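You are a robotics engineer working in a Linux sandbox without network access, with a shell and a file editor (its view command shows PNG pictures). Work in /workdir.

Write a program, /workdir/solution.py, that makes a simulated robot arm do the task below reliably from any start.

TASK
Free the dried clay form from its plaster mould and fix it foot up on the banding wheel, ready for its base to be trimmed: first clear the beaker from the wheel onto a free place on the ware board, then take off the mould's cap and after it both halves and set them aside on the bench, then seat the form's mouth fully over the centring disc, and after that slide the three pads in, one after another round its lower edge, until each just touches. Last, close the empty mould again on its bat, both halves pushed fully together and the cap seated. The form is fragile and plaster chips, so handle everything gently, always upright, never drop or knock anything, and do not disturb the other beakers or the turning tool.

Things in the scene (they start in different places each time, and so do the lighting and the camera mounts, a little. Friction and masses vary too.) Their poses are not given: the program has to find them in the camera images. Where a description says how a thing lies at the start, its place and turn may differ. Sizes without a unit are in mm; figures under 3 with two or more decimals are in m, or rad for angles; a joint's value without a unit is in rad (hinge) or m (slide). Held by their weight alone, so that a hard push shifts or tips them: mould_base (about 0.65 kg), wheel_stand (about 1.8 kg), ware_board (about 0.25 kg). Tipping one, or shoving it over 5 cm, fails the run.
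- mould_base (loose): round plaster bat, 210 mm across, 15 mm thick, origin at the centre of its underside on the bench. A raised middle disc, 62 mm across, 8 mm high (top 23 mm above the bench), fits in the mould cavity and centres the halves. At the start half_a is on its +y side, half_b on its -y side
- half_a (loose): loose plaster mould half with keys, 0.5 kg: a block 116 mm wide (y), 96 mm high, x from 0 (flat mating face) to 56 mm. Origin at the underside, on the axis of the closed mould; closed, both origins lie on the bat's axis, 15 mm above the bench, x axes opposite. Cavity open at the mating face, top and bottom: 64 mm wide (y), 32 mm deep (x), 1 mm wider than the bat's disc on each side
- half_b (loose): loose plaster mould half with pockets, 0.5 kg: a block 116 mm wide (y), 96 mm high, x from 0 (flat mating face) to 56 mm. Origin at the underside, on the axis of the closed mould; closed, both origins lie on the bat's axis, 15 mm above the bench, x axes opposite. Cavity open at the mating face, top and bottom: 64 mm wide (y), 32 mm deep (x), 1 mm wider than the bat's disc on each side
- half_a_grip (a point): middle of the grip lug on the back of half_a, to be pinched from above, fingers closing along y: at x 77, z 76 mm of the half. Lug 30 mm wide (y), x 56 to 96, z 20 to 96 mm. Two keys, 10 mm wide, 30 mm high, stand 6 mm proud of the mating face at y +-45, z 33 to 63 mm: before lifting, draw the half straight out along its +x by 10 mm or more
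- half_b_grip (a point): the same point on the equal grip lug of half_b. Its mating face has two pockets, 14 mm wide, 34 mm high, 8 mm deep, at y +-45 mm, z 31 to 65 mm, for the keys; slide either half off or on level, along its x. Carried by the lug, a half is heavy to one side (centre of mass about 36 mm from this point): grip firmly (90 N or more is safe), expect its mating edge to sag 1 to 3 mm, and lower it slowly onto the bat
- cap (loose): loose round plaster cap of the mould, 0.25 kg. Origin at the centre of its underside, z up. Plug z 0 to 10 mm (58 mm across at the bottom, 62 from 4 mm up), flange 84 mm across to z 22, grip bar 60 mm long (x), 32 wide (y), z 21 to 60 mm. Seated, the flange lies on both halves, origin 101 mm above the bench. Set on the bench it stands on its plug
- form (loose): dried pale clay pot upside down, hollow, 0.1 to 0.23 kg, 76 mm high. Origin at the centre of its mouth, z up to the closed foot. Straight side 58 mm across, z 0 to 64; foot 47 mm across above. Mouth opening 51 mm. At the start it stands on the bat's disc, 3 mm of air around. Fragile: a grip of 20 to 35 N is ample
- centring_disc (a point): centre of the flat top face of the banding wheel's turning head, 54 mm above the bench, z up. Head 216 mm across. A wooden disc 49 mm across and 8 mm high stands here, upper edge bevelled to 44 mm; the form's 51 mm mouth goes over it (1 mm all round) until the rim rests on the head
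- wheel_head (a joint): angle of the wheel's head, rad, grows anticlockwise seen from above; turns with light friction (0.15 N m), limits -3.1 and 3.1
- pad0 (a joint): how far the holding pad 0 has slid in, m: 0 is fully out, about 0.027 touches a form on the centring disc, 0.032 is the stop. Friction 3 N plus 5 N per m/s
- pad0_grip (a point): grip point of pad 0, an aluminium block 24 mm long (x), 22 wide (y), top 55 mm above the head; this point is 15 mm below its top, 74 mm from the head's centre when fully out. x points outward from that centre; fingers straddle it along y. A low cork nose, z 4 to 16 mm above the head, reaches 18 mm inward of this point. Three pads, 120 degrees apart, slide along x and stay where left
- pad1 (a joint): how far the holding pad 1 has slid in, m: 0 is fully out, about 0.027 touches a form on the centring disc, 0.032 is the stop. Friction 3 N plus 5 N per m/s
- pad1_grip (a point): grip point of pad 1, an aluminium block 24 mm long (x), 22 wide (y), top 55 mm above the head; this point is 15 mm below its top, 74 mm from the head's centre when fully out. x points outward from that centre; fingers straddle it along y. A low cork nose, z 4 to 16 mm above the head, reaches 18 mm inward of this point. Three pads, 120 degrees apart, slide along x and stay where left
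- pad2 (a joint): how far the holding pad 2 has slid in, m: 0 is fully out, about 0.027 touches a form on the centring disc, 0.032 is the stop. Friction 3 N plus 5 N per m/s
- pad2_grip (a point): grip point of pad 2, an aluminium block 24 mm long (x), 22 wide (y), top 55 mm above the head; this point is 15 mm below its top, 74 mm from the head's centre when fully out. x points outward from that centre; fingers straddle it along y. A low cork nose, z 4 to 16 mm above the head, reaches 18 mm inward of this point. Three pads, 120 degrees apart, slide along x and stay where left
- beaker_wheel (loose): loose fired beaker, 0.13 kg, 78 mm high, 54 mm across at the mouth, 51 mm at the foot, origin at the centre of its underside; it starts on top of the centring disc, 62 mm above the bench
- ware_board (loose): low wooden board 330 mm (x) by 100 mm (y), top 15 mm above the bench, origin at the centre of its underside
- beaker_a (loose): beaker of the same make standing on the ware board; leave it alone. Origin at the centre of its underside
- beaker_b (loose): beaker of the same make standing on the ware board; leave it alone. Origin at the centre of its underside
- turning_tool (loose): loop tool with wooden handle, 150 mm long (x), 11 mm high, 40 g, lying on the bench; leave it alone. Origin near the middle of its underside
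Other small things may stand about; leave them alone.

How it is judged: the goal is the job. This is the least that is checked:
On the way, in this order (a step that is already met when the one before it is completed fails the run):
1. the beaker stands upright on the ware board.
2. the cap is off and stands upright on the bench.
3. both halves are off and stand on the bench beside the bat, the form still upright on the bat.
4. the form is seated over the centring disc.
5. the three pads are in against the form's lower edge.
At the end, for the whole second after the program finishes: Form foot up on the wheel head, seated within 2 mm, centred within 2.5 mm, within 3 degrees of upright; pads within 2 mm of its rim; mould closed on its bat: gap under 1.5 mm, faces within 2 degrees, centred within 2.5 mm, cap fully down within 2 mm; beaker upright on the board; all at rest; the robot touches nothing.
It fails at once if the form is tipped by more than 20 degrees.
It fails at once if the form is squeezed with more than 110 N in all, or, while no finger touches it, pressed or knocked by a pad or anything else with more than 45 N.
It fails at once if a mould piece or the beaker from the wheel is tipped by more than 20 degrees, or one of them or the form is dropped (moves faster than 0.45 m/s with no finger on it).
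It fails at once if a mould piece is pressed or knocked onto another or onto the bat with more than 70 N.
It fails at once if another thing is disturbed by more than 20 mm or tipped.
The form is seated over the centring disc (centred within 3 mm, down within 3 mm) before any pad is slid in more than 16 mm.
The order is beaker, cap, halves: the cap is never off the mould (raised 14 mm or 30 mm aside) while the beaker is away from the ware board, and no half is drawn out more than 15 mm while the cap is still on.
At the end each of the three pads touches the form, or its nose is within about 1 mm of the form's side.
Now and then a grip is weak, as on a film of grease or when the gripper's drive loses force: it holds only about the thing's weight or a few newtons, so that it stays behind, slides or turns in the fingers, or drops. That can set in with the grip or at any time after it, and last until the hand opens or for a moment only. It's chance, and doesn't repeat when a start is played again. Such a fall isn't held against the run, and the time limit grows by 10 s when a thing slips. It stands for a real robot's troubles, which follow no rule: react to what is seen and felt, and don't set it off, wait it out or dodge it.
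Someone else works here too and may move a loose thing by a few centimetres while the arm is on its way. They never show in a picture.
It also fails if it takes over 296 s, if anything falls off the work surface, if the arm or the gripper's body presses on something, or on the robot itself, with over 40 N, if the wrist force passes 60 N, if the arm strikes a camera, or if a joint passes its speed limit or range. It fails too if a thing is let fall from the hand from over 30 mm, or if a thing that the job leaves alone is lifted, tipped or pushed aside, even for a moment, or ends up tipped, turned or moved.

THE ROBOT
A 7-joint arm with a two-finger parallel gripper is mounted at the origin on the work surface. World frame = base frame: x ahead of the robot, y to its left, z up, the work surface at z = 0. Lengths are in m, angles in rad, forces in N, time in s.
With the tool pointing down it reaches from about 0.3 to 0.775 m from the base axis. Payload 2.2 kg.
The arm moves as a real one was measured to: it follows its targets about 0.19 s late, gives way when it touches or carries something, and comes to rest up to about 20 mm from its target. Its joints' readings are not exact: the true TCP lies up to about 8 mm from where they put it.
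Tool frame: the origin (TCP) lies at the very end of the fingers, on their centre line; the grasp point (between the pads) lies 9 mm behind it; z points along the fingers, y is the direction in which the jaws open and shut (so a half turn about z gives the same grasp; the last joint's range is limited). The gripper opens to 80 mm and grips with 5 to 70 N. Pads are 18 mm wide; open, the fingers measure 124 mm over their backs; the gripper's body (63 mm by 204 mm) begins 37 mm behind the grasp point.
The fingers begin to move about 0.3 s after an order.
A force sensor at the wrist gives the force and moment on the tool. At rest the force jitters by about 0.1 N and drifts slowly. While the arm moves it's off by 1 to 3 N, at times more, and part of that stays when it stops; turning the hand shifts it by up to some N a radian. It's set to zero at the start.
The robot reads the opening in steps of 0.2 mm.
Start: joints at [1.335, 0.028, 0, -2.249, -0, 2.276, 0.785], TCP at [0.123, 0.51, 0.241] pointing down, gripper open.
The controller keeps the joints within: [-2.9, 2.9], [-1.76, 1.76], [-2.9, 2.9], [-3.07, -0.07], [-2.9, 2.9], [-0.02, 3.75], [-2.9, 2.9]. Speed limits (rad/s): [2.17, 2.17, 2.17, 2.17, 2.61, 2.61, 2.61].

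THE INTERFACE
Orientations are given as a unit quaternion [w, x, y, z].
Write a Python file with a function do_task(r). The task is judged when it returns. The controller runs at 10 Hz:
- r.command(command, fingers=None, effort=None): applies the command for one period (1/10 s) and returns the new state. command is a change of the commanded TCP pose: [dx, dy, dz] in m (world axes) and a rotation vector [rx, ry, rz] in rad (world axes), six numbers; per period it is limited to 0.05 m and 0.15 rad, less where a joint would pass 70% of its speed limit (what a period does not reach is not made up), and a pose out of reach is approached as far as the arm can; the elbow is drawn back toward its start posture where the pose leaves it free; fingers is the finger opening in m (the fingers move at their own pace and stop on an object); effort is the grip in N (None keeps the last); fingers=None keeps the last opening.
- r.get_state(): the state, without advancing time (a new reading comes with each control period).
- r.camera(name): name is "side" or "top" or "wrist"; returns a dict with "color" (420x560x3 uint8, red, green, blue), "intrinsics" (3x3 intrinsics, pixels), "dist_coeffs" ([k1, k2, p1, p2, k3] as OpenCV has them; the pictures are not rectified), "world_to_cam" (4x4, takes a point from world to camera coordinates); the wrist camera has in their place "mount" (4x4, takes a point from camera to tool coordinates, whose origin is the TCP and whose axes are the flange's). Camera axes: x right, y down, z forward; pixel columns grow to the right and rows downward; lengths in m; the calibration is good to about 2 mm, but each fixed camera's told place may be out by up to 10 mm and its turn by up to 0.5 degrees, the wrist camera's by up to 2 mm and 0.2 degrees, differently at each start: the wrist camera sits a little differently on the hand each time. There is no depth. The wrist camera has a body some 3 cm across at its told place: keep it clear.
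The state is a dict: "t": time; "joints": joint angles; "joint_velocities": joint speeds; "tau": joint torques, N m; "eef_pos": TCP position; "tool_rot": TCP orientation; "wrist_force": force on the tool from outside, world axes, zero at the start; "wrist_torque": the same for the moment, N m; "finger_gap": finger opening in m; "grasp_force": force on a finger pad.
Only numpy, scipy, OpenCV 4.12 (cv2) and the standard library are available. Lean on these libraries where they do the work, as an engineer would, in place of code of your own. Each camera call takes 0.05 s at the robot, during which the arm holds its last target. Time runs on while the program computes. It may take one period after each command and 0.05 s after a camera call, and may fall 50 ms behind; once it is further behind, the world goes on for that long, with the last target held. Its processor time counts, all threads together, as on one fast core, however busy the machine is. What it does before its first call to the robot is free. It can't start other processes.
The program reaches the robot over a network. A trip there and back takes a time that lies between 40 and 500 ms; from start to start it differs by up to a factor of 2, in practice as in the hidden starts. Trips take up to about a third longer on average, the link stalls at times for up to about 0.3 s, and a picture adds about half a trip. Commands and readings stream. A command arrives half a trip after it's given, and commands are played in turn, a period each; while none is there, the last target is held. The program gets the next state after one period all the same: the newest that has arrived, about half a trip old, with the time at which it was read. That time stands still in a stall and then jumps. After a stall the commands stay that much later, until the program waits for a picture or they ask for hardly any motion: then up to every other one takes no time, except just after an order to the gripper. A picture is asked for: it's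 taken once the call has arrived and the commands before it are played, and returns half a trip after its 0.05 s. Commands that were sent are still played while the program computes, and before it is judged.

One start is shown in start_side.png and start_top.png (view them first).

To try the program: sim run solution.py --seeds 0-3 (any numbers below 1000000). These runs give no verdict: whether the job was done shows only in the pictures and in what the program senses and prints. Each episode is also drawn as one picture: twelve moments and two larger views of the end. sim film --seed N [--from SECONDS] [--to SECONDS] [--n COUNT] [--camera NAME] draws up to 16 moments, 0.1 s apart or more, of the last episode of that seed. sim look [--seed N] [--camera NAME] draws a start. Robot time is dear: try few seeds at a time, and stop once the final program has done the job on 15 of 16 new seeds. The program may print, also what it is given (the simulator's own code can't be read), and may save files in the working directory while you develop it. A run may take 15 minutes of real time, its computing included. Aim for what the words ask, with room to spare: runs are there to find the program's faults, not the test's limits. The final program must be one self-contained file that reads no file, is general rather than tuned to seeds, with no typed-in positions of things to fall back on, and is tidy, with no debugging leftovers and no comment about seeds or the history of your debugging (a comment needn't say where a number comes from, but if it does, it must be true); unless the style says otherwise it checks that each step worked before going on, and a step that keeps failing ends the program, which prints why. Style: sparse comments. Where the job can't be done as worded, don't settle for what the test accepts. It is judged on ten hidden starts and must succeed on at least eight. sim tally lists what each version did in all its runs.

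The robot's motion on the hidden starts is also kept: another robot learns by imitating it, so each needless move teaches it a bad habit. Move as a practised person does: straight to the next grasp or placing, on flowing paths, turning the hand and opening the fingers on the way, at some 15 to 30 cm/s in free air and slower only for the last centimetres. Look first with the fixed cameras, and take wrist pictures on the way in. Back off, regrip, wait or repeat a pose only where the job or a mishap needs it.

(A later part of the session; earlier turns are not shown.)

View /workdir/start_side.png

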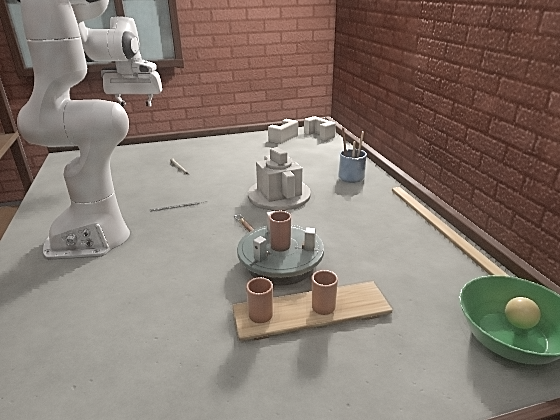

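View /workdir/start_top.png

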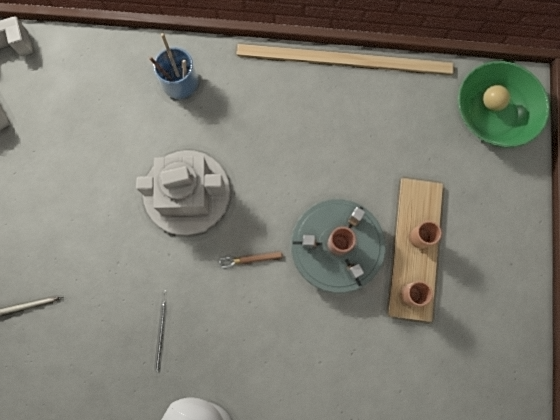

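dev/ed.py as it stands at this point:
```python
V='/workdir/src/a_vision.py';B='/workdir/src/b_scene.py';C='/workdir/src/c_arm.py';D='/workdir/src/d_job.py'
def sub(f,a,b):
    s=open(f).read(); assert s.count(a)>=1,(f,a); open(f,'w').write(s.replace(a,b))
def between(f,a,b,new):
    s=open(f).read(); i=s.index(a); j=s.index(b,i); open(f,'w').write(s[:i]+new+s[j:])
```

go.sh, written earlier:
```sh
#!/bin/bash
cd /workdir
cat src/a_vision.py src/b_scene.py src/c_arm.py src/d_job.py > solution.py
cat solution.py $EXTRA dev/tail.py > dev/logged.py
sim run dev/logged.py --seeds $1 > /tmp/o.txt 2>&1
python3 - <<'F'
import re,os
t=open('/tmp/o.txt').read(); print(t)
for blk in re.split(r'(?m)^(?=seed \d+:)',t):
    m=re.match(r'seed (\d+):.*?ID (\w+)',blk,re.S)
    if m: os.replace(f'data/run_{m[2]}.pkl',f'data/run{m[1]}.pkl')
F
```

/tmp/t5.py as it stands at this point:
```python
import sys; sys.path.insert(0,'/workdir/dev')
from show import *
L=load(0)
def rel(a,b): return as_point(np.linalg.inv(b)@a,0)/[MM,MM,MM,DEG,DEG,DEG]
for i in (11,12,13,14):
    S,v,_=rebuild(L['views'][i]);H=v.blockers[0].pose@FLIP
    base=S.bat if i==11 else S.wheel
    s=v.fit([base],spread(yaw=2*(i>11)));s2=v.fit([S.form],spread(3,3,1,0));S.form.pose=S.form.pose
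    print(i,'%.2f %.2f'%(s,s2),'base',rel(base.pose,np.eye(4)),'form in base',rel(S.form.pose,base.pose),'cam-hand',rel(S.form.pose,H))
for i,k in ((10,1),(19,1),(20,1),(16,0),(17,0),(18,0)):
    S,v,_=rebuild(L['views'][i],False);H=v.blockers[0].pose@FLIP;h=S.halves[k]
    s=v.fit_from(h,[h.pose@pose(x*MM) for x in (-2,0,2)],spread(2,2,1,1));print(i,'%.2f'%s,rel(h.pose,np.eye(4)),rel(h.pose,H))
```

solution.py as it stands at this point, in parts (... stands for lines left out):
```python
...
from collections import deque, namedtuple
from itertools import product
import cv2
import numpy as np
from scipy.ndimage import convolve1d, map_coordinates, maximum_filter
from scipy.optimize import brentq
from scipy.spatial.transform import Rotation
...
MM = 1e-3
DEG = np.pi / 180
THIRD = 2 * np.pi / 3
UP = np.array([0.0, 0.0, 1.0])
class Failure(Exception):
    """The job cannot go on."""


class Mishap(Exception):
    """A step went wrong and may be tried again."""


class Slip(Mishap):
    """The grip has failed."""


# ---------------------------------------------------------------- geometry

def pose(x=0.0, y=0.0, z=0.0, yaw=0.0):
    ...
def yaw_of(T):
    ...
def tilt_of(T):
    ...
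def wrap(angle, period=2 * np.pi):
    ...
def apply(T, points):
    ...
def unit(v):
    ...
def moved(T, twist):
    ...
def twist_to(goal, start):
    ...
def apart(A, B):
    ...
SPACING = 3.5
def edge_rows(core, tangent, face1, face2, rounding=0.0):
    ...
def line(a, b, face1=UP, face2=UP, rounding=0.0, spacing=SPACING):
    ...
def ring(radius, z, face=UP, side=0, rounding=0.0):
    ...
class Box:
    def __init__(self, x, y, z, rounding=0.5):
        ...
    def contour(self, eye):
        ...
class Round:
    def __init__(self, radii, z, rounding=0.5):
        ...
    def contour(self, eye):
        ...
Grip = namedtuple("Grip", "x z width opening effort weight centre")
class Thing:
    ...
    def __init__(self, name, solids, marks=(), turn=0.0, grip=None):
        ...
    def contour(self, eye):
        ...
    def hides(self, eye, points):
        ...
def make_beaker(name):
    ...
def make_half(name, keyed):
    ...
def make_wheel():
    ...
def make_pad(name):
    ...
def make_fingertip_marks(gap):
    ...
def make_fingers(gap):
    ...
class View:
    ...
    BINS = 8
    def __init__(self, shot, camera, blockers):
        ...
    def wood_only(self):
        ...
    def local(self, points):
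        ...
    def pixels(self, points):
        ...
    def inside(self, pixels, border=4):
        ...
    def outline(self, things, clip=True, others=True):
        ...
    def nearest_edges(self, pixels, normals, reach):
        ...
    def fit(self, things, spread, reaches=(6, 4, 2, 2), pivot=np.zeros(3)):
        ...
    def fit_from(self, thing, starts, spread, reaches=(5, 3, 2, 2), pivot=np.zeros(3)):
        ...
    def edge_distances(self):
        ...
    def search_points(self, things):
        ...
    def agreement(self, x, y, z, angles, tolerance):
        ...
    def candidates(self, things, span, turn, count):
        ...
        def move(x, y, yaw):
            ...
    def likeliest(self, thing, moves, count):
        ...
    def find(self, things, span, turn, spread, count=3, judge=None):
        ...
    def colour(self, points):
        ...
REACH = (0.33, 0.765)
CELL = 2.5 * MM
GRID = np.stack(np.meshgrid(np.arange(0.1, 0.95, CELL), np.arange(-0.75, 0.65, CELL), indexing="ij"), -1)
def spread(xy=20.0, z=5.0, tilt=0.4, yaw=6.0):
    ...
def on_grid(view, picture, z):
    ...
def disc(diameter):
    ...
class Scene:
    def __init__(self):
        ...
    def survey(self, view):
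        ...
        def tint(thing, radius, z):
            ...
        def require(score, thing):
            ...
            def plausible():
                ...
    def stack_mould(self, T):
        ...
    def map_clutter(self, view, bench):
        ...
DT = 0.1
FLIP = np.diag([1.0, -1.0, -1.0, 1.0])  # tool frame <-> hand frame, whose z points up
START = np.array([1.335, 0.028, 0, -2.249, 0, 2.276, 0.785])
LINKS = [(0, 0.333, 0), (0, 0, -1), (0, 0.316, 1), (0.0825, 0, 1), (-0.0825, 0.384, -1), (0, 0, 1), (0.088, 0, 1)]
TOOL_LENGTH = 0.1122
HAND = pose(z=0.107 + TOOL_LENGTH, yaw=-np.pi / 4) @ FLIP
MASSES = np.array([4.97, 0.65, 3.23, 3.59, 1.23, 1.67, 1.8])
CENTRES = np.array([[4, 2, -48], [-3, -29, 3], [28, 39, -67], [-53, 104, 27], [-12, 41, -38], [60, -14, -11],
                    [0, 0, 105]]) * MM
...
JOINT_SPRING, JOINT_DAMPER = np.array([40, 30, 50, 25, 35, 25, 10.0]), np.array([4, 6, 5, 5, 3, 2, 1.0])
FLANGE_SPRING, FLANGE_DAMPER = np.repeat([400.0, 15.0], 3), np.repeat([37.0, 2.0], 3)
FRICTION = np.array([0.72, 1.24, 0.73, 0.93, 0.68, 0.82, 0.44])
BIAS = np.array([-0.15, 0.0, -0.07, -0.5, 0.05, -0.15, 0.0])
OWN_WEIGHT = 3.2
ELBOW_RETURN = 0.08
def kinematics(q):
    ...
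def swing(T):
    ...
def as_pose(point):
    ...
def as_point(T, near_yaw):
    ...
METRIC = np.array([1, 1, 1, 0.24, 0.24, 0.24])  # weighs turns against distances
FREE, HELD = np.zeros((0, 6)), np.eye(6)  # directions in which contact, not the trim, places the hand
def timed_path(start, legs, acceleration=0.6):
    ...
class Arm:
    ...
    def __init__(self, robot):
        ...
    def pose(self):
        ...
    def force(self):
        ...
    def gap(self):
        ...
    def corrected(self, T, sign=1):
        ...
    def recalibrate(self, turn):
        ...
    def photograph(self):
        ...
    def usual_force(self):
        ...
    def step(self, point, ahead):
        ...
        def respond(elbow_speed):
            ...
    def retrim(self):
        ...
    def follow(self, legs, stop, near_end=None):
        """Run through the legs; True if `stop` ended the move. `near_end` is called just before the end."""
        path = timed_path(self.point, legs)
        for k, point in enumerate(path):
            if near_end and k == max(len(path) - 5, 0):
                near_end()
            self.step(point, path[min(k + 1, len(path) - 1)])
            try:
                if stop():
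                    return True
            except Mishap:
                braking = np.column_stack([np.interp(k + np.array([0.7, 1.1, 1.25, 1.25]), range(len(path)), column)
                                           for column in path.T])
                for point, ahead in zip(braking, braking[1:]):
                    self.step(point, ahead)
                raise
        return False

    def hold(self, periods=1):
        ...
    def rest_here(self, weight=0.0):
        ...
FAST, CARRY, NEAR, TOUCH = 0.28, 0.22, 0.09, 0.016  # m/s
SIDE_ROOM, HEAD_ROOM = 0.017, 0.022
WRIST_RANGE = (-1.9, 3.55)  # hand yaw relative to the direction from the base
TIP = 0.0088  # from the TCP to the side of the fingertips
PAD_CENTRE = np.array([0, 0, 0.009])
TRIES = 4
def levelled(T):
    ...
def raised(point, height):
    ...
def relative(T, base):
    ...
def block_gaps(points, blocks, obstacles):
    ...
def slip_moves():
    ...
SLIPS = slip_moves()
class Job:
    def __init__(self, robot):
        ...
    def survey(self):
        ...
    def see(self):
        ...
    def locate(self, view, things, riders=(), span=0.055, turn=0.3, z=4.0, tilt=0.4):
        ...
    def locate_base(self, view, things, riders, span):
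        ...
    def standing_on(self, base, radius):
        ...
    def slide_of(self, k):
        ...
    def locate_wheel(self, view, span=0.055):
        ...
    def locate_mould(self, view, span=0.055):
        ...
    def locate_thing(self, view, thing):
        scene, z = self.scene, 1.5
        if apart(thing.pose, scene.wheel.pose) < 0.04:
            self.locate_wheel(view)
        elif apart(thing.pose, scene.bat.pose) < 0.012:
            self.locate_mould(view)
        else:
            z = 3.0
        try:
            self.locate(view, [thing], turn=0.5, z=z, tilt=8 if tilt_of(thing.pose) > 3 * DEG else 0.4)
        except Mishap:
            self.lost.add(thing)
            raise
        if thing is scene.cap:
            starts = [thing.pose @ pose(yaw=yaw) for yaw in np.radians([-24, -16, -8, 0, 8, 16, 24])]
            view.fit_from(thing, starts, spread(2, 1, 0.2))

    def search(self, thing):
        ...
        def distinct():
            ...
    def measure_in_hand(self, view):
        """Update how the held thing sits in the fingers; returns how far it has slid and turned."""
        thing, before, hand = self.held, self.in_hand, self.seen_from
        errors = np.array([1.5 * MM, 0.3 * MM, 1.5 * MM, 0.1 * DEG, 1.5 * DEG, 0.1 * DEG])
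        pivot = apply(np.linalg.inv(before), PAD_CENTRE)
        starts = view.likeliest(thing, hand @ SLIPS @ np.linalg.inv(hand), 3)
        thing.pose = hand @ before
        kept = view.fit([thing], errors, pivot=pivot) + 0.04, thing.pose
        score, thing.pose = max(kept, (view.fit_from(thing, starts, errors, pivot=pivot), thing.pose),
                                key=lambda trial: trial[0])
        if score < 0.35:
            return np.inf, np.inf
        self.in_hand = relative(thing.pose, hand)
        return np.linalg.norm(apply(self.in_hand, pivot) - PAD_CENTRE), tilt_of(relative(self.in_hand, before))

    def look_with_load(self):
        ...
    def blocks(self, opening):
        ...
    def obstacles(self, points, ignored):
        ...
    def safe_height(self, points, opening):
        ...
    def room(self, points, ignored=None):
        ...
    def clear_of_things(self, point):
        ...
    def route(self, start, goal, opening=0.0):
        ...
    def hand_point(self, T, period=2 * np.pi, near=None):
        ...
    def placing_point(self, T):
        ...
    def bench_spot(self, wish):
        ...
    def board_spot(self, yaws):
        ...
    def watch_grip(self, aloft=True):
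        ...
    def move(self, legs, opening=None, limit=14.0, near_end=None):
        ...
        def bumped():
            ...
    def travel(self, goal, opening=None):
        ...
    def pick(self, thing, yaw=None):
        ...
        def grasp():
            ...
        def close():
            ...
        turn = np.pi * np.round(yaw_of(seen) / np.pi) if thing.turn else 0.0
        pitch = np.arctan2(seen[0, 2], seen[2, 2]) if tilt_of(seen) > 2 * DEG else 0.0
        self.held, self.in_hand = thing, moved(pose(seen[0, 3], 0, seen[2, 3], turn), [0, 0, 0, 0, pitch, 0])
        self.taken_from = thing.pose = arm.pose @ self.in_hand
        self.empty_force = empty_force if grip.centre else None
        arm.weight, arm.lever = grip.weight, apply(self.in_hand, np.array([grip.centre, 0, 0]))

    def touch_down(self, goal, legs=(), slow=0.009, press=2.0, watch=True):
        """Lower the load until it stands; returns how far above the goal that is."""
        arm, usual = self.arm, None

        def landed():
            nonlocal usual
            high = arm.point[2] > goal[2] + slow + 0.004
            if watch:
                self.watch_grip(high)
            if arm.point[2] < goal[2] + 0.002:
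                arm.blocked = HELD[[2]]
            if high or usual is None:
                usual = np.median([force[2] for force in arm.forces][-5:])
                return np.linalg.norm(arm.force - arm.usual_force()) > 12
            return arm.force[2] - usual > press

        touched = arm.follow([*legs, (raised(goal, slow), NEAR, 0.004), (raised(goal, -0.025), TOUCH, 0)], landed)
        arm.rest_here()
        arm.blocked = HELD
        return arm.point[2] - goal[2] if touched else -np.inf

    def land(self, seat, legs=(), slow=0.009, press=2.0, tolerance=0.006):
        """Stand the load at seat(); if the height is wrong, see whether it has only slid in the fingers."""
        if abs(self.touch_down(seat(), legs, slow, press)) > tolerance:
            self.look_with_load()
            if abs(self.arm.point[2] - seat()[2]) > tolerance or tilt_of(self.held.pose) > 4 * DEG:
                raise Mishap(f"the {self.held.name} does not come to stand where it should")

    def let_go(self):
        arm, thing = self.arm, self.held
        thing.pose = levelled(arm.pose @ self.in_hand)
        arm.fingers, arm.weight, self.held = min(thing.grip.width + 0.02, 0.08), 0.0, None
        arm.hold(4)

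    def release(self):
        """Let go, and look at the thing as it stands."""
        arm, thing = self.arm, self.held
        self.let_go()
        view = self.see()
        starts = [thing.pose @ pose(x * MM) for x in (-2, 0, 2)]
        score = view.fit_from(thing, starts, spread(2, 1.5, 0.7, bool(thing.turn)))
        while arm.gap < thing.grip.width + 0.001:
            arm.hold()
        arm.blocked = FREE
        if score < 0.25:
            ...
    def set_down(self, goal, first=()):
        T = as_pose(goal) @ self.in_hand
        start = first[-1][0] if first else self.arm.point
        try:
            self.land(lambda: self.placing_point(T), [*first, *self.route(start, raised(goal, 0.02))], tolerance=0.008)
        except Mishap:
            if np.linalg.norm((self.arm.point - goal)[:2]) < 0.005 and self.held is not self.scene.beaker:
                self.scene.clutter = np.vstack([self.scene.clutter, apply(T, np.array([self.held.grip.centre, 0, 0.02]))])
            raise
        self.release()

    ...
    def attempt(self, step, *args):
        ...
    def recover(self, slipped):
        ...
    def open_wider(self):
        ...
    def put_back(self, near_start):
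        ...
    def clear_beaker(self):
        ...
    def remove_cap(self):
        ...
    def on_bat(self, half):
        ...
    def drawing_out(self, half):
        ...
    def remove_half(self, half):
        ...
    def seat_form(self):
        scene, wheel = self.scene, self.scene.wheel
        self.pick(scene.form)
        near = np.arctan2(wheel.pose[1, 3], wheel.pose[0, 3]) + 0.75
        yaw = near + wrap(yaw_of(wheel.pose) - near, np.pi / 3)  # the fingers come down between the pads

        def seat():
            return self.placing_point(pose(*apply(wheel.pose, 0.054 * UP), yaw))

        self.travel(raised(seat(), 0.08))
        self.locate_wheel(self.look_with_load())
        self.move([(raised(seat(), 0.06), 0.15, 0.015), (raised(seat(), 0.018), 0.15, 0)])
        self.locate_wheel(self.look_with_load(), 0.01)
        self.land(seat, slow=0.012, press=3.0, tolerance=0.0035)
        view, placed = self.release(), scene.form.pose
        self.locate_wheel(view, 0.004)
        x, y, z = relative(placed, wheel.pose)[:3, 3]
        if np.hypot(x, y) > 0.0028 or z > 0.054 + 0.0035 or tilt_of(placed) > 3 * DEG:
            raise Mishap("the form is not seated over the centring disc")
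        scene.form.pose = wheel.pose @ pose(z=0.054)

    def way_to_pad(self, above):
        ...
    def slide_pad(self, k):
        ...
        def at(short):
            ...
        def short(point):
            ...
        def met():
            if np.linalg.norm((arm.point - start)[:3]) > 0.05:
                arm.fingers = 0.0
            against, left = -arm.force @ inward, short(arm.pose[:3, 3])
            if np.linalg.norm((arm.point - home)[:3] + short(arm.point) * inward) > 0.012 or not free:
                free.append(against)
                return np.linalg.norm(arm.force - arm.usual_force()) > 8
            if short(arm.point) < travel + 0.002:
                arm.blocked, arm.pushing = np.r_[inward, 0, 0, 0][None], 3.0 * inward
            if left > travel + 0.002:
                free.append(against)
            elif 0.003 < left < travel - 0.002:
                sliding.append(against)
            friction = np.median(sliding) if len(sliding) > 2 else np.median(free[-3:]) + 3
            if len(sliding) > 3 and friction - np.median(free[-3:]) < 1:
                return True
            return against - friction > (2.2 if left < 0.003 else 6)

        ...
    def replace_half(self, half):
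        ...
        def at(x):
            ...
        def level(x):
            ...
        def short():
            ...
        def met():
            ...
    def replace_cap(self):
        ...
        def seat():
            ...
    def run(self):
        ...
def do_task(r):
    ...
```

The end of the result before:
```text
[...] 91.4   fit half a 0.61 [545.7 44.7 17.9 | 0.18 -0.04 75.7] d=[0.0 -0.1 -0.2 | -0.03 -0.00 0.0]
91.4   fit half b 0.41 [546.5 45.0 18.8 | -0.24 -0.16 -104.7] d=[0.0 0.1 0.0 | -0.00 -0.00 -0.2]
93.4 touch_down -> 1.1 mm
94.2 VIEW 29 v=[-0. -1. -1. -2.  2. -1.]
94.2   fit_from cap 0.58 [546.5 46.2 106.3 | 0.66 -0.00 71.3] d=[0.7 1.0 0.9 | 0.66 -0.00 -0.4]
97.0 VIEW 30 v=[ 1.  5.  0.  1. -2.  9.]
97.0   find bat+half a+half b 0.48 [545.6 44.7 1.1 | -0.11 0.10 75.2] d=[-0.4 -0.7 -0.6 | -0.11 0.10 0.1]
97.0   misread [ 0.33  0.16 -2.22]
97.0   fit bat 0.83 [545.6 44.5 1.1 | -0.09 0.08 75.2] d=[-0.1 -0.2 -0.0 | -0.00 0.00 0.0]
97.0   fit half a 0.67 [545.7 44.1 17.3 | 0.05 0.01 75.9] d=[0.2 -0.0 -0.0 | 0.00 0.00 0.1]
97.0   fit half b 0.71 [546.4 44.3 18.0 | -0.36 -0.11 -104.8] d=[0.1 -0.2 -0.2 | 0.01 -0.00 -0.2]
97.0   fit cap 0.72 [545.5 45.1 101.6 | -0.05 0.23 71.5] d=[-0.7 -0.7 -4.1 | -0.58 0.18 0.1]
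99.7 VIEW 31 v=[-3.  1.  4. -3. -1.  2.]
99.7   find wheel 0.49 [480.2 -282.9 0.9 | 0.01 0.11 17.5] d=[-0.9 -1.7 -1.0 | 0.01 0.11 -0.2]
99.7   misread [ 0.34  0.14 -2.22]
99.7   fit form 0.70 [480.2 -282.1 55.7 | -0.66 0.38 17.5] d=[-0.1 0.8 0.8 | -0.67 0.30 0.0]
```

```bash
cd /workdir; python3 dev/show.py 0 ev 24 36; python3 dev/show.py 0 v 8 9 10 20 21 22 24 26 28 29 30 31; python3 dev/show.py 0 p 24 96
```

View /tmp/m.png

View /tmp/p.png

View /workdir/pics/film_31_0.png

```text
24.4 VIEW 7 v=[-1.  0. -1. -1.  2.  1.]
24.4   find bat+half a+half b 0.61 [546.3 45.8 2.9 | 0.18 -0.35 75.4] d=[0.3 1.2 0.8 | 0.18 -0.35 -0.1]
24.4   misread [ 0.29  0.17 -2.22]
24.4   find half a 0.59 [545.7 45.5 18.5 | -0.03 -0.09 75.3] d=[-0.3 -0.1 0.5 | -0.03 -0.09 -0.1]
26.1 pick -> [-75.3 0.0 -66.9 | 0.00 0.00 0.0] gap 29.7
28.3 touch_down -> 12.9 mm
28.7 VIEW 8 v=[ 1.  1.  1.  3. -3. -7.]
28.7   fit half a 0.54 [585.2 174.6 9.0 | 4.39 -1.28 75.1] d=[1.6 6.6 -6.0 | 4.41 -1.16 -0.0]
28.7   fit_from half a 0.81 [585.6 176.6 4.4 | 6.30 -1.76 75.1] d=[0.4 1.9 -4.6 | 1.91 -0.47 -0.0]
28.7 measure_in_hand -> [-66.5 0.3 -77.5 | 0.04 -6.52 -0.0] gap 29.7
28.7 PRINT the half a does not come to stand where it should; trying again
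29.0 VIEW 9 v=[ 0. -1.  1. -0. -2. -0.]
29.0   fit half a 0.82 [585.5 176.8 4.5 | 6.30 -1.74 75.0] d=[-0.1 0.0 0.2 | -0.01 0.03 -0.0]
29.0   fit_from half a 0.82 [585.5 176.8 4.5 | 6.30 -1.74 75.0] d=[-0.0 -0.0 0.0 | 0.00 0.00 -0.0]
29.0 measure_in_hand -> [-66.5 0.4 -77.3 | 0.06 -6.50 -0.1] gap 29.7
29.0 pick -> [-66.5 0.4 -77.3 | 0.06 -6.50 -0.1] gap 29.7
29.3 touch_down -> 9.6 mm
29.5 VIEW 10 v=[-3. -5. 34. -6. 17. 75.]
29.5   fit half a 0.83 [585.5 177.2 5.2 | 6.74 -1.81 74.9] d=[0.2 0.8 -0.5 | 0.49 -0.10 -0.0]
29.5   fit_from half a 0.83 [585.5 177.2 5.2 | 6.74 -1.81 74.9] d=[0.0 0.0 0.0 | 0.00 0.00 -0.0]
29.5 measure_in_hand -> [-65.7 0.4 -77.8 | 0.09 -7.00 -0.1] gap 29.7
29.5 PRINT the half a does not come to stand where it should; trying again
29.8 VIEW 11 v=[-4. -2.  5.  1.  1.  6.]
29.8   fit half a 0.84 [585.7 175.5 13.7 | 6.90 -1.66 75.6] d=[0.0 0.2 -0.3 | 0.16 -0.02 -0.0]
29.8   fit_from half a 0.84 [585.7 175.5 13.7 | 6.90 -1.66 75.6] d=[-0.0 -0.0 -0.0 | -0.00 0.00 0.0]
29.8 measure_in_hand -> [-65.5 0.5 -78.1 | 0.11 -7.16 -0.1] gap 29.7
29.8 pick -> [-65.5 0.5 -78.1 | 0.11 -7.16 -0.1] gap 29.7
31.6 touch_down -> 2.6 mm
32.4 VIEW 12 v=[-1. -1. -1. -2.  2.  1.]
32.4   fit_from half a 0.78 [596.5 192.3 5.6 | 0.03 -0.25 75.4] d=[0.2 0.5 -0.0 | 0.03 -0.25 -0.2]
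35.0 VIEW 13 v=[-0. -1.  0.  1. -0.  8.]
35.0   find bat+half b 0.65 [545.9 45.7 1.7 | 0.02 0.06 75.3] d=[-0.2 0.0 -1.4 | 0.02 0.06 -0.1]
35.0   misread [ 0.29  0.16 -2.22]
35.0   find half b 0.71 [546.0 45.7 17.4 | -0.05 0.02 -104.7] d=[0.1 0.1 0.7 | -0.05 0.02 0.0]
```

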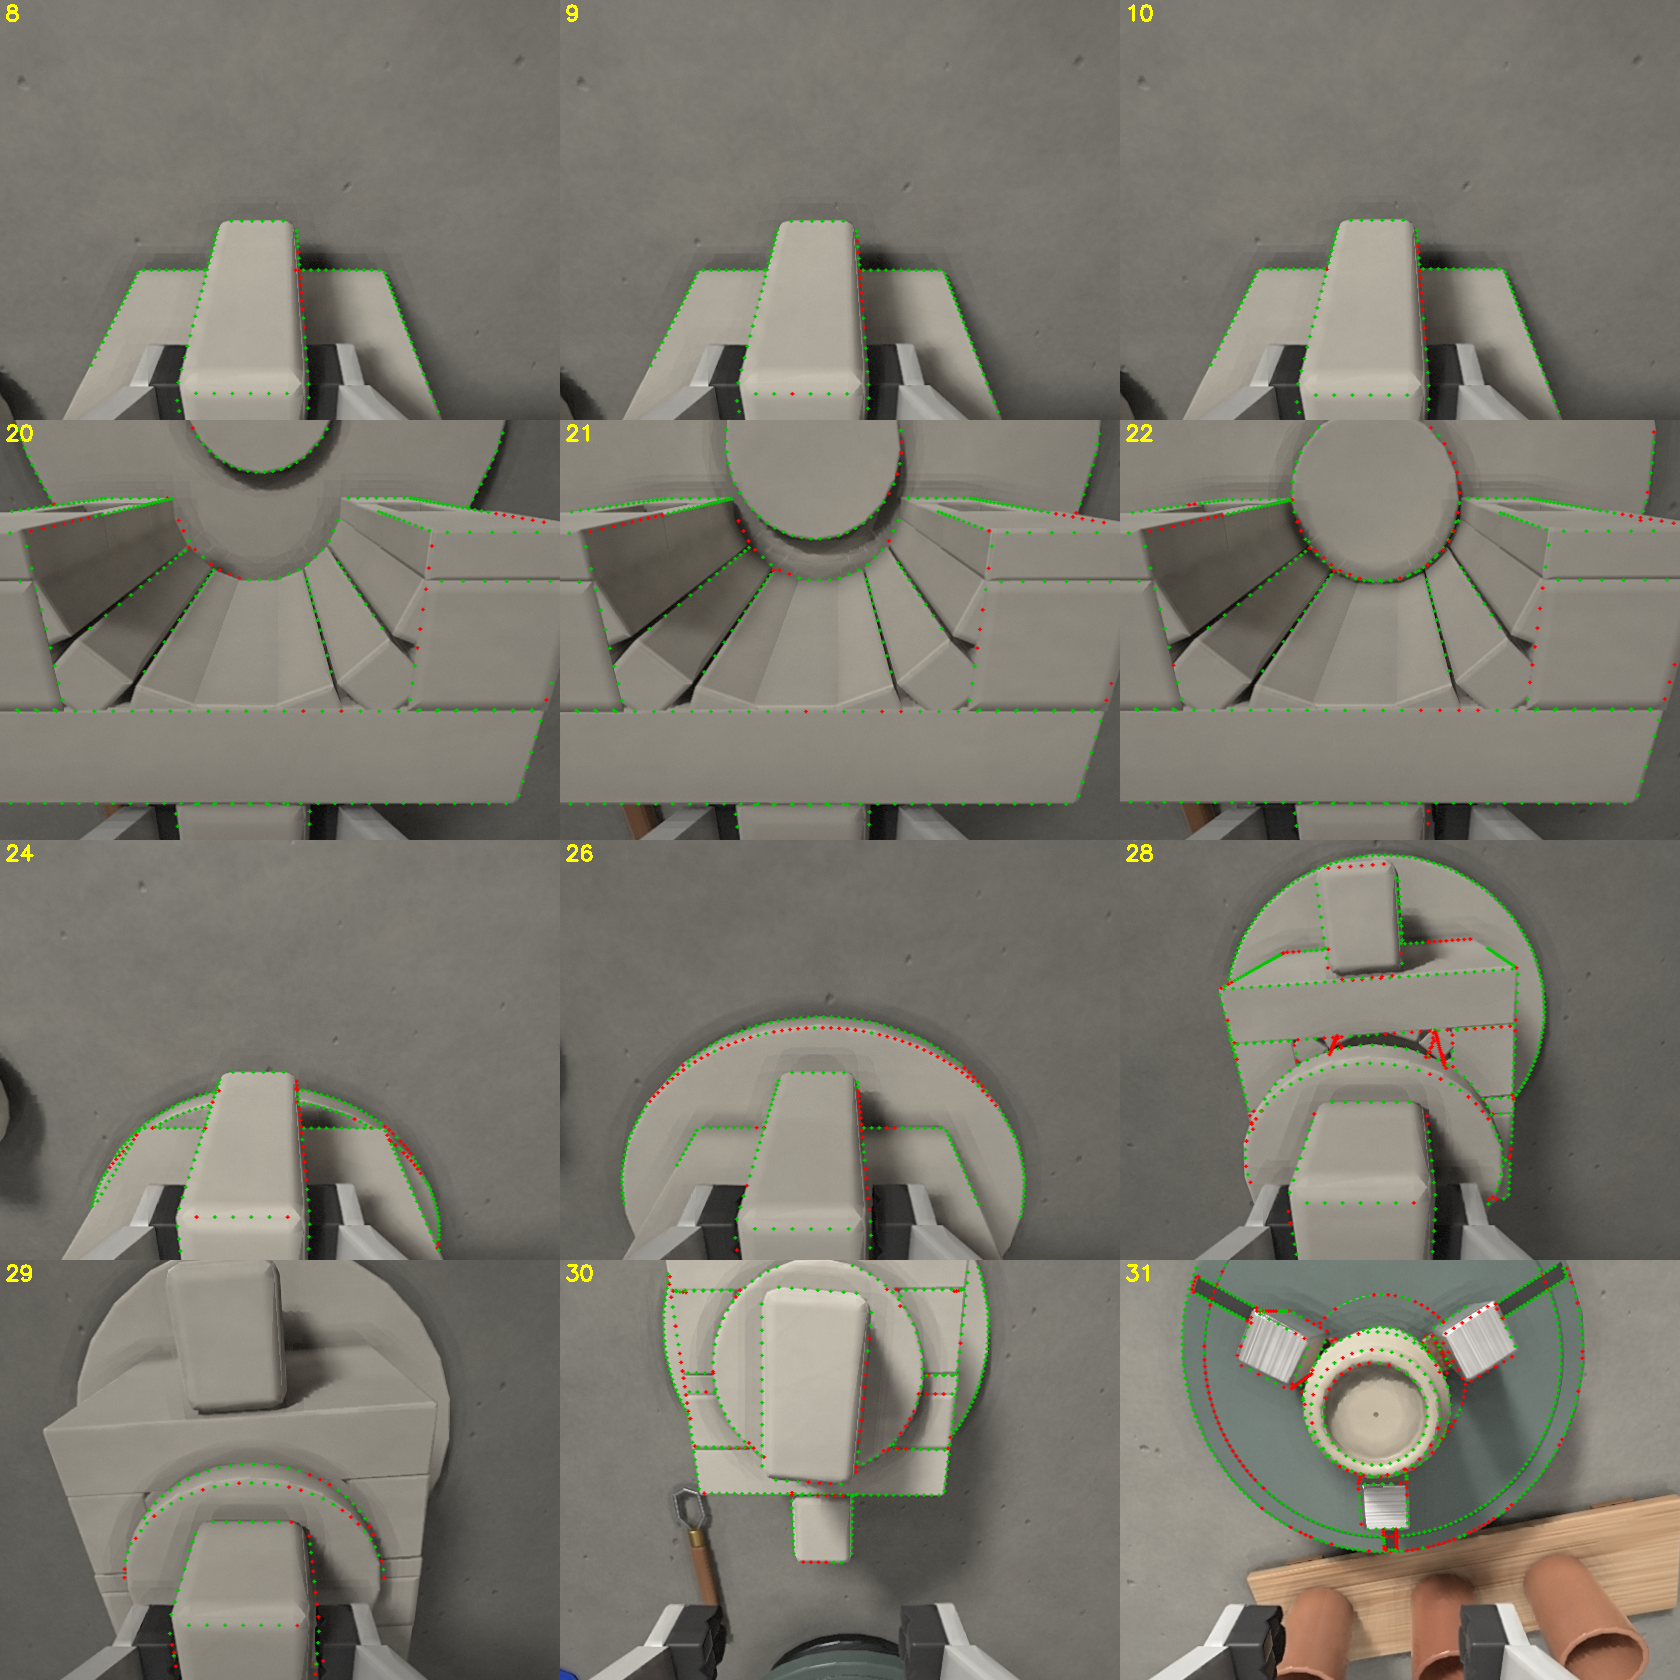

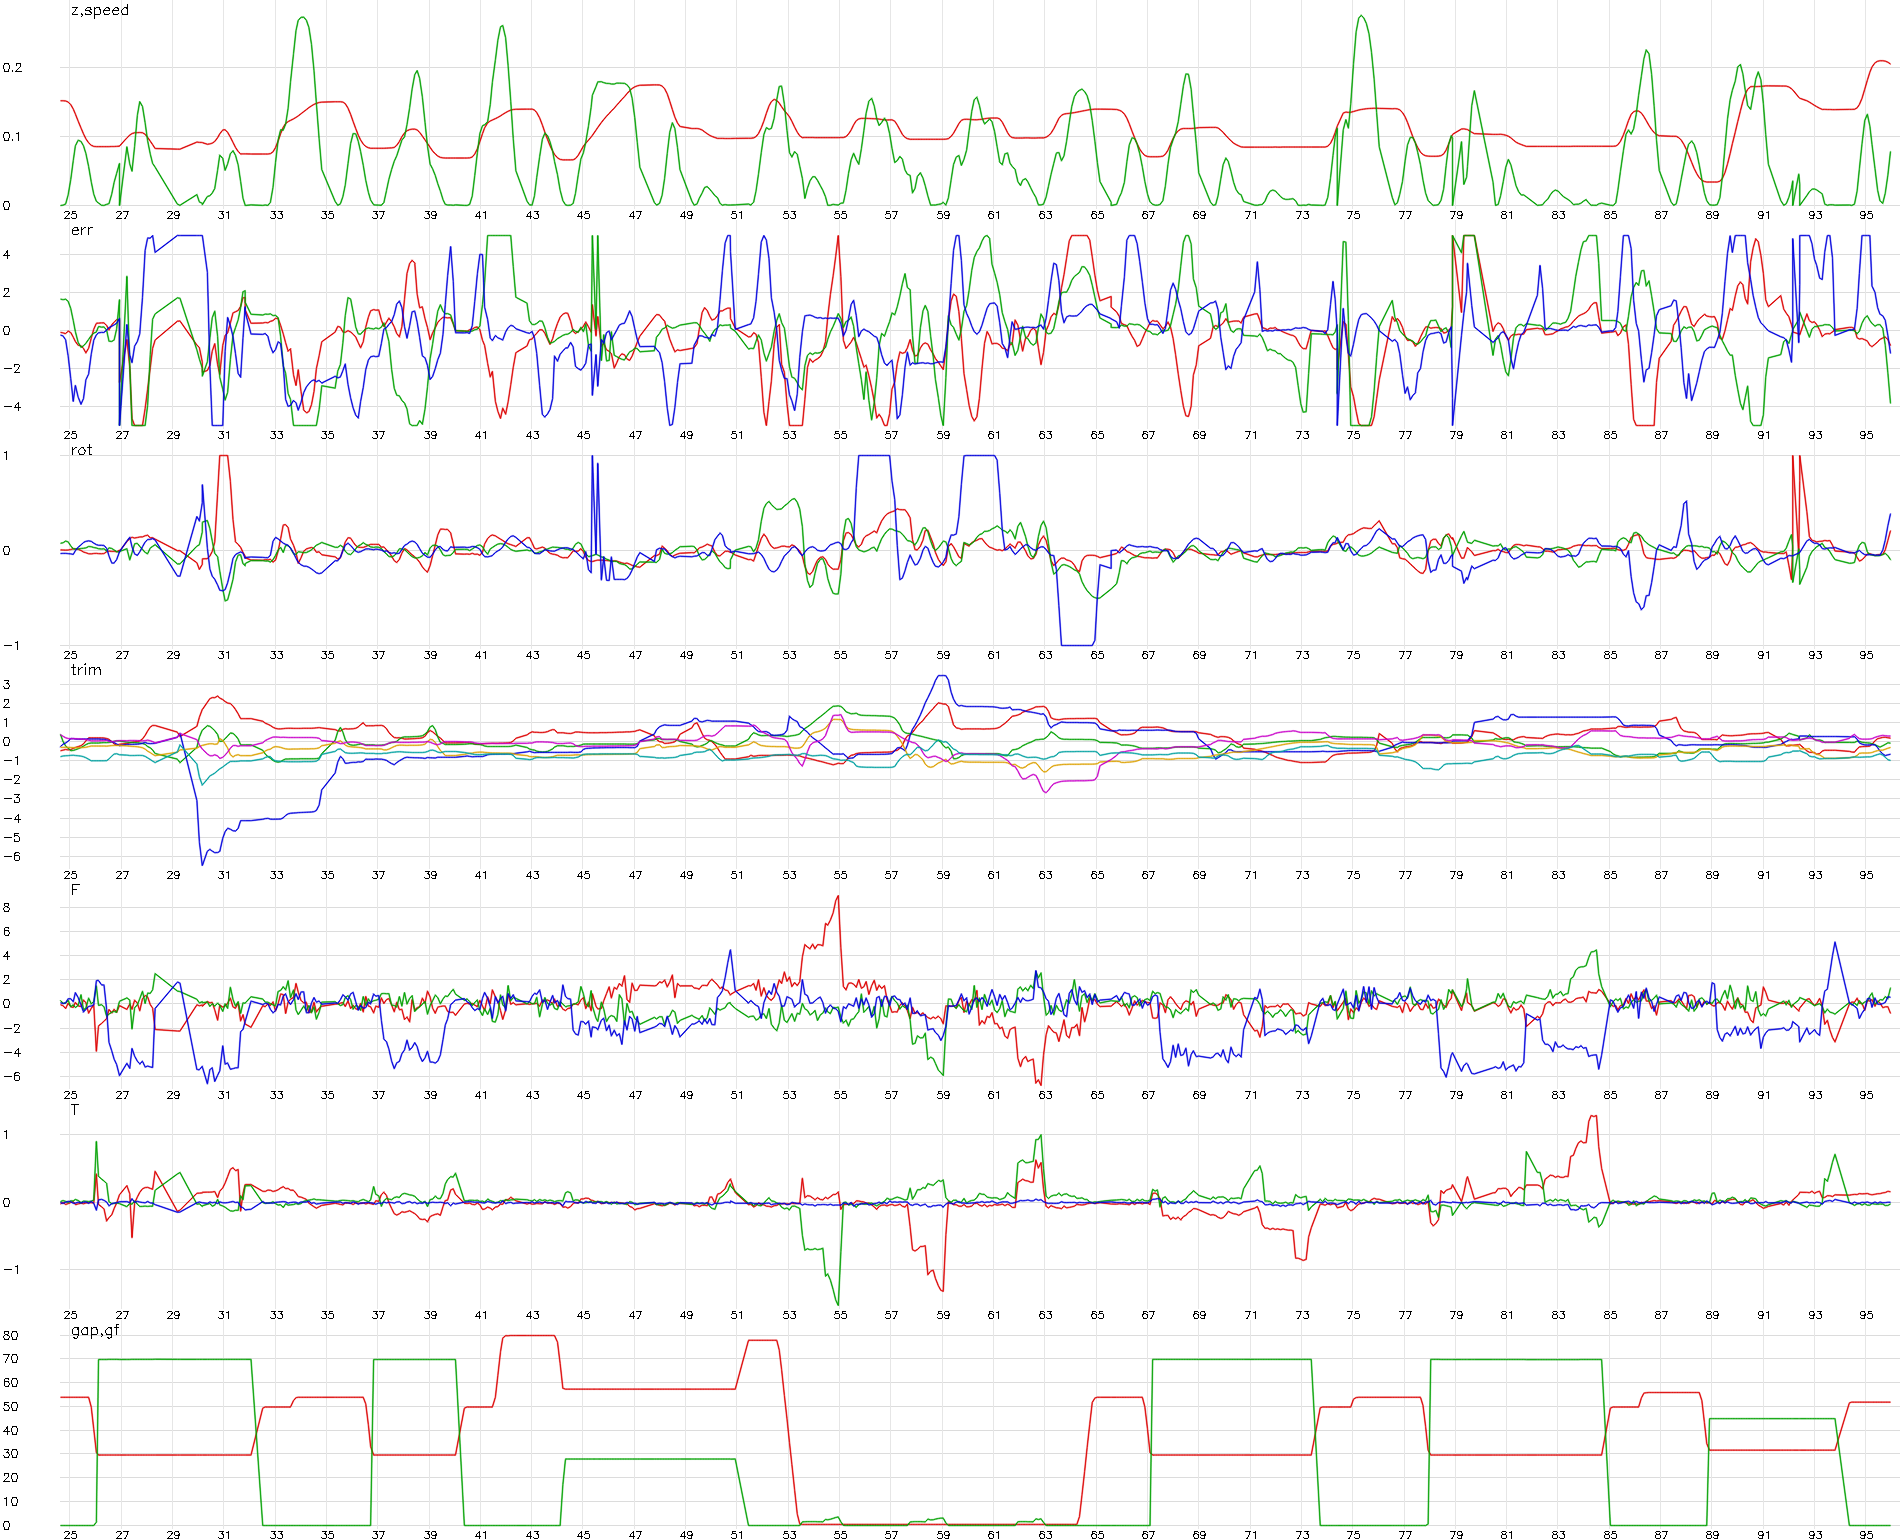

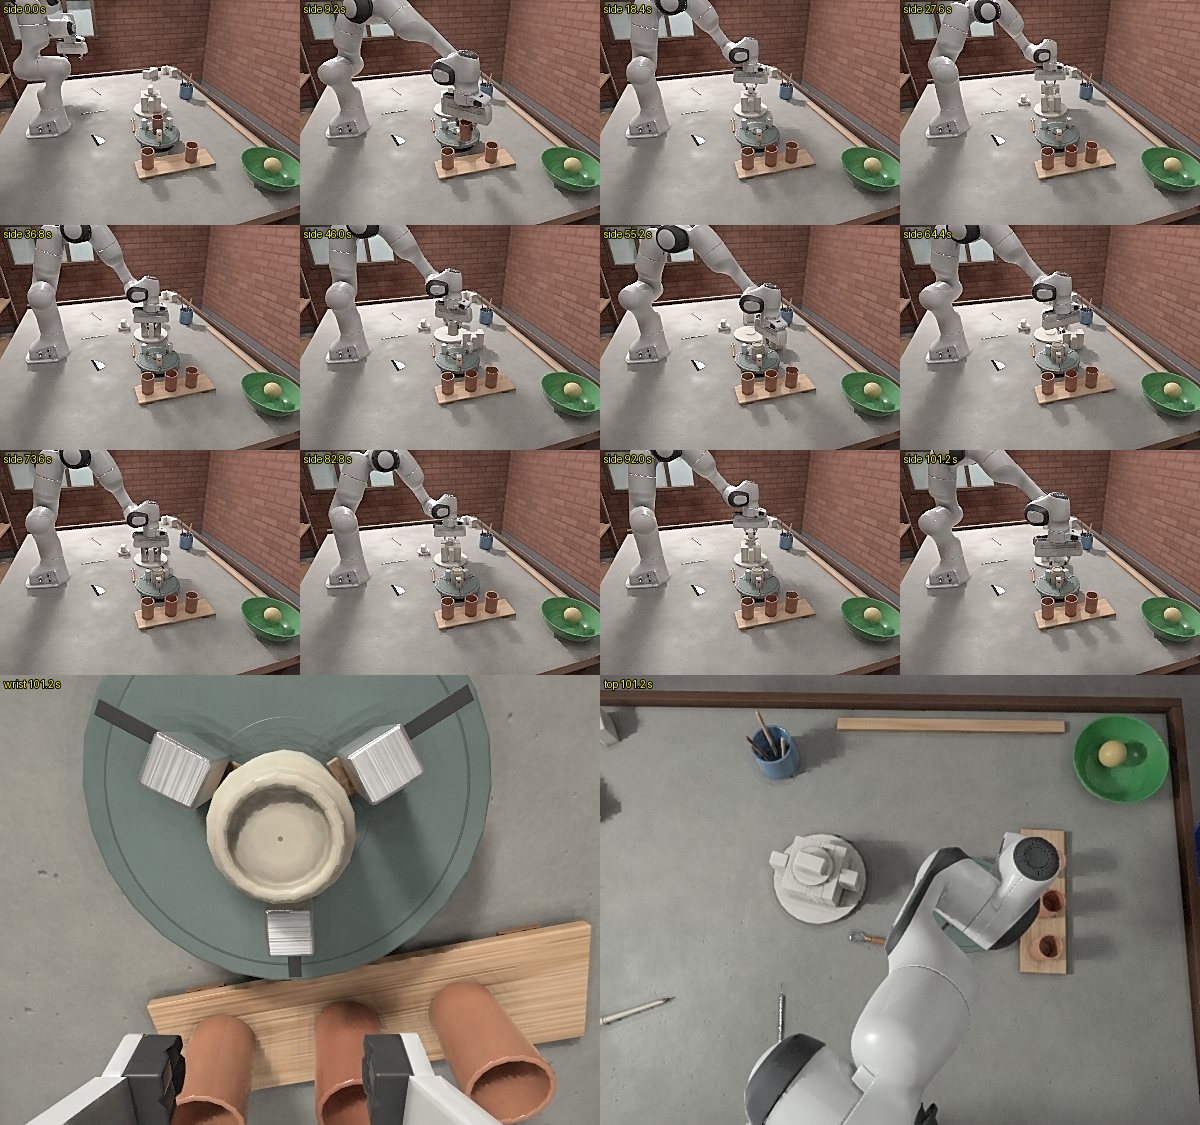

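```bash
cd /workdir; python3 - <<'E'
import sys; sys.path.insert(0,'/workdir/dev')
from ed import *
sub(D,"pivot=pivot) + 0.04, thing.pose","pivot=pivot) + 0.15, thing.pose")
sub(D,"        if score < 0.35:\n            return np.inf","        if score < 0.45:\n            return np.inf")
between(D,"    def touch_down(self","    def let_go",'''    def touch_down(self, goal, legs=(), slow=0.009, press=2.0, watch=True):
        """Lower the load until it stands; returns how far above the goal that is."""
        arm, hanging, periods = self.arm, [], 0

        def landed():
            nonlocal periods
            periods += 1
            low = periods > 5 and np.linalg.norm((arm.point - goal)[:2]) < 0.006 and arm.point[2] < goal[2] + slow + 0.002
            if watch:
                self.watch_grip(not low)
            if not low:
                hanging.append(arm.force[2])
                return np.linalg.norm(arm.force - arm.usual_force()) > 10
            if arm.point[2] < goal[2] + 0.002:
                arm.blocked = HELD[[2]]
            return arm.force[2] - np.median(hanging[-5:]) > press

        arm.blocked = FREE
        touched = arm.follow([*legs, (raised(goal, slow), NEAR, 0.004), (raised(goal, -0.025), TOUCH, 0)], landed)
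        arm.rest_here()
        arm.blocked = HELD
        return arm.point[2] - goal[2] if touched else -np.inf

    def land(self, seat, legs=(), slow=0.009, press=2.0, tolerance=0.006):
        """Stand the load at seat(), allowing for its having slid or turned in the fingers meanwhile."""
        arm, thing = self.arm, self.held
        for _ in range(2):
            goal = seat()
            if abs(self.touch_down(goal, legs, slow, press)) < tolerance:
                return
            self.look_with_load()
            if np.linalg.norm((seat() - goal) * METRIC) < 0.003:
                break
            if np.linalg.norm((seat() - arm.point) * METRIC) < tolerance:
                return
            print(f"the {thing.name} has shifted in the fingers; correcting")
            arm.weight, legs = thing.grip.weight, [(raised(arm.point, 0.006), NEAR, 0.003)]
        raise Blocked(f"the {thing.name} does not come to stand where it should")

''')
between(D,"        except Mishap:\n            if np.linalg.norm((self.arm.point - goal)","            raise\n        self.release()",'''        except Blocked:
            underneath = apply(self.held.pose, np.array([self.held.grip.centre, 0, 0]))
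            self.scene.clutter = np.vstack([self.scene.clutter, underneath])
''')
sub(V,"class Slip(Mishap):",'class Blocked(Mishap):\n    """Something keeps a load from its place."""\n\n\nclass Slip(Mishap):')
sub(D,"arm.blocked, arm.pushing = np.r_[inward, 0, 0, 0][None], 3.0 * inward","arm.blocked, arm.pushing = np.array([np.r_[inward, 0, 0, 0], HELD[2]]), 3.0 * inward")
E
dev/go.sh 1-4
```

```text
seed 1: ran (98.52 s, 3.37 s of it while the program computed)
  peaks (forces smoothed over 0.04 s; joint_speed as a share of its limit): {'wrist_N': 7.32, 'joint_speed': 0.42}
  printed:
    job time 92.2
    AUDIT gap -1.7 lat -0.9 ang 0.2 off a 1.3 b 1.3 cap dz -1.2
    AUDIT form off 0.7 dz 2.2 tilt 0.7 pad gaps [0.6, 0.8, -0.5]
    ID f78a10
seed 2: ran (100.66 s, 3.21 s of it while the program computed)
  peaks (forces smoothed over 0.04 s; joint_speed as a share of its limit): {'wrist_N': 10.57, 'joint_speed': 0.45}
  printed:
    job time 94.5
    AUDIT gap -2.0 lat -0.1 ang 0.5 off a 1.1 b 0.9 cap dz -1.6
    AUDIT form off 0.3 dz -0.5 tilt 0.5 pad gaps [0.2, 0.7, 4.0]
    ID acd701
seed 3: ran (106.19 s, 3.61 s of it while the program computed)
  peaks (forces smoothed over 0.04 s; joint_speed as a share of its limit): {'wrist_N': 13.96, 'joint_speed': 0.42}
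  printed:
    18.1 the grip on the cap has gone weak; trying again
    job time 100.3
    AUDIT gap -1.3 lat -0.0 ang 0.1 off a 1.5 b 0.9 cap dz -1.0
    AUDIT form off 0.1 dz -0.1 tilt 0.6 pad gaps [-0.6, -0.2, 0.1]
    ID 1b3f44
seed 4: ran (100.45 s, 3.18 s of it while the program computed)
  peaks (forces smoothed over 0.04 s; joint_speed as a share of its limit): {'wrist_N': 9.09, 'joint_speed': 0.38}
  printed:
    job time 94.5
    AUDIT gap -0.7 lat -0.0 ang 0.7 off a 1.2 b 1.1 cap dz -0.8
    AUDIT form off 1.0 dz -1.0 tilt 0.5 pad gaps [-0.9, 0.1, 1.2]
    ID f4ca79
seed 1 drawn, picture: /workdir/pics/film_35_1.png
seed 2 drawn, picture: /workdir/pics/film_35_2.png
seed 3 drawn, picture: /workdir/pics/film_35_3.png
seed 4 drawn, picture: /workdir/pics/film_35_4.png
4 run
```

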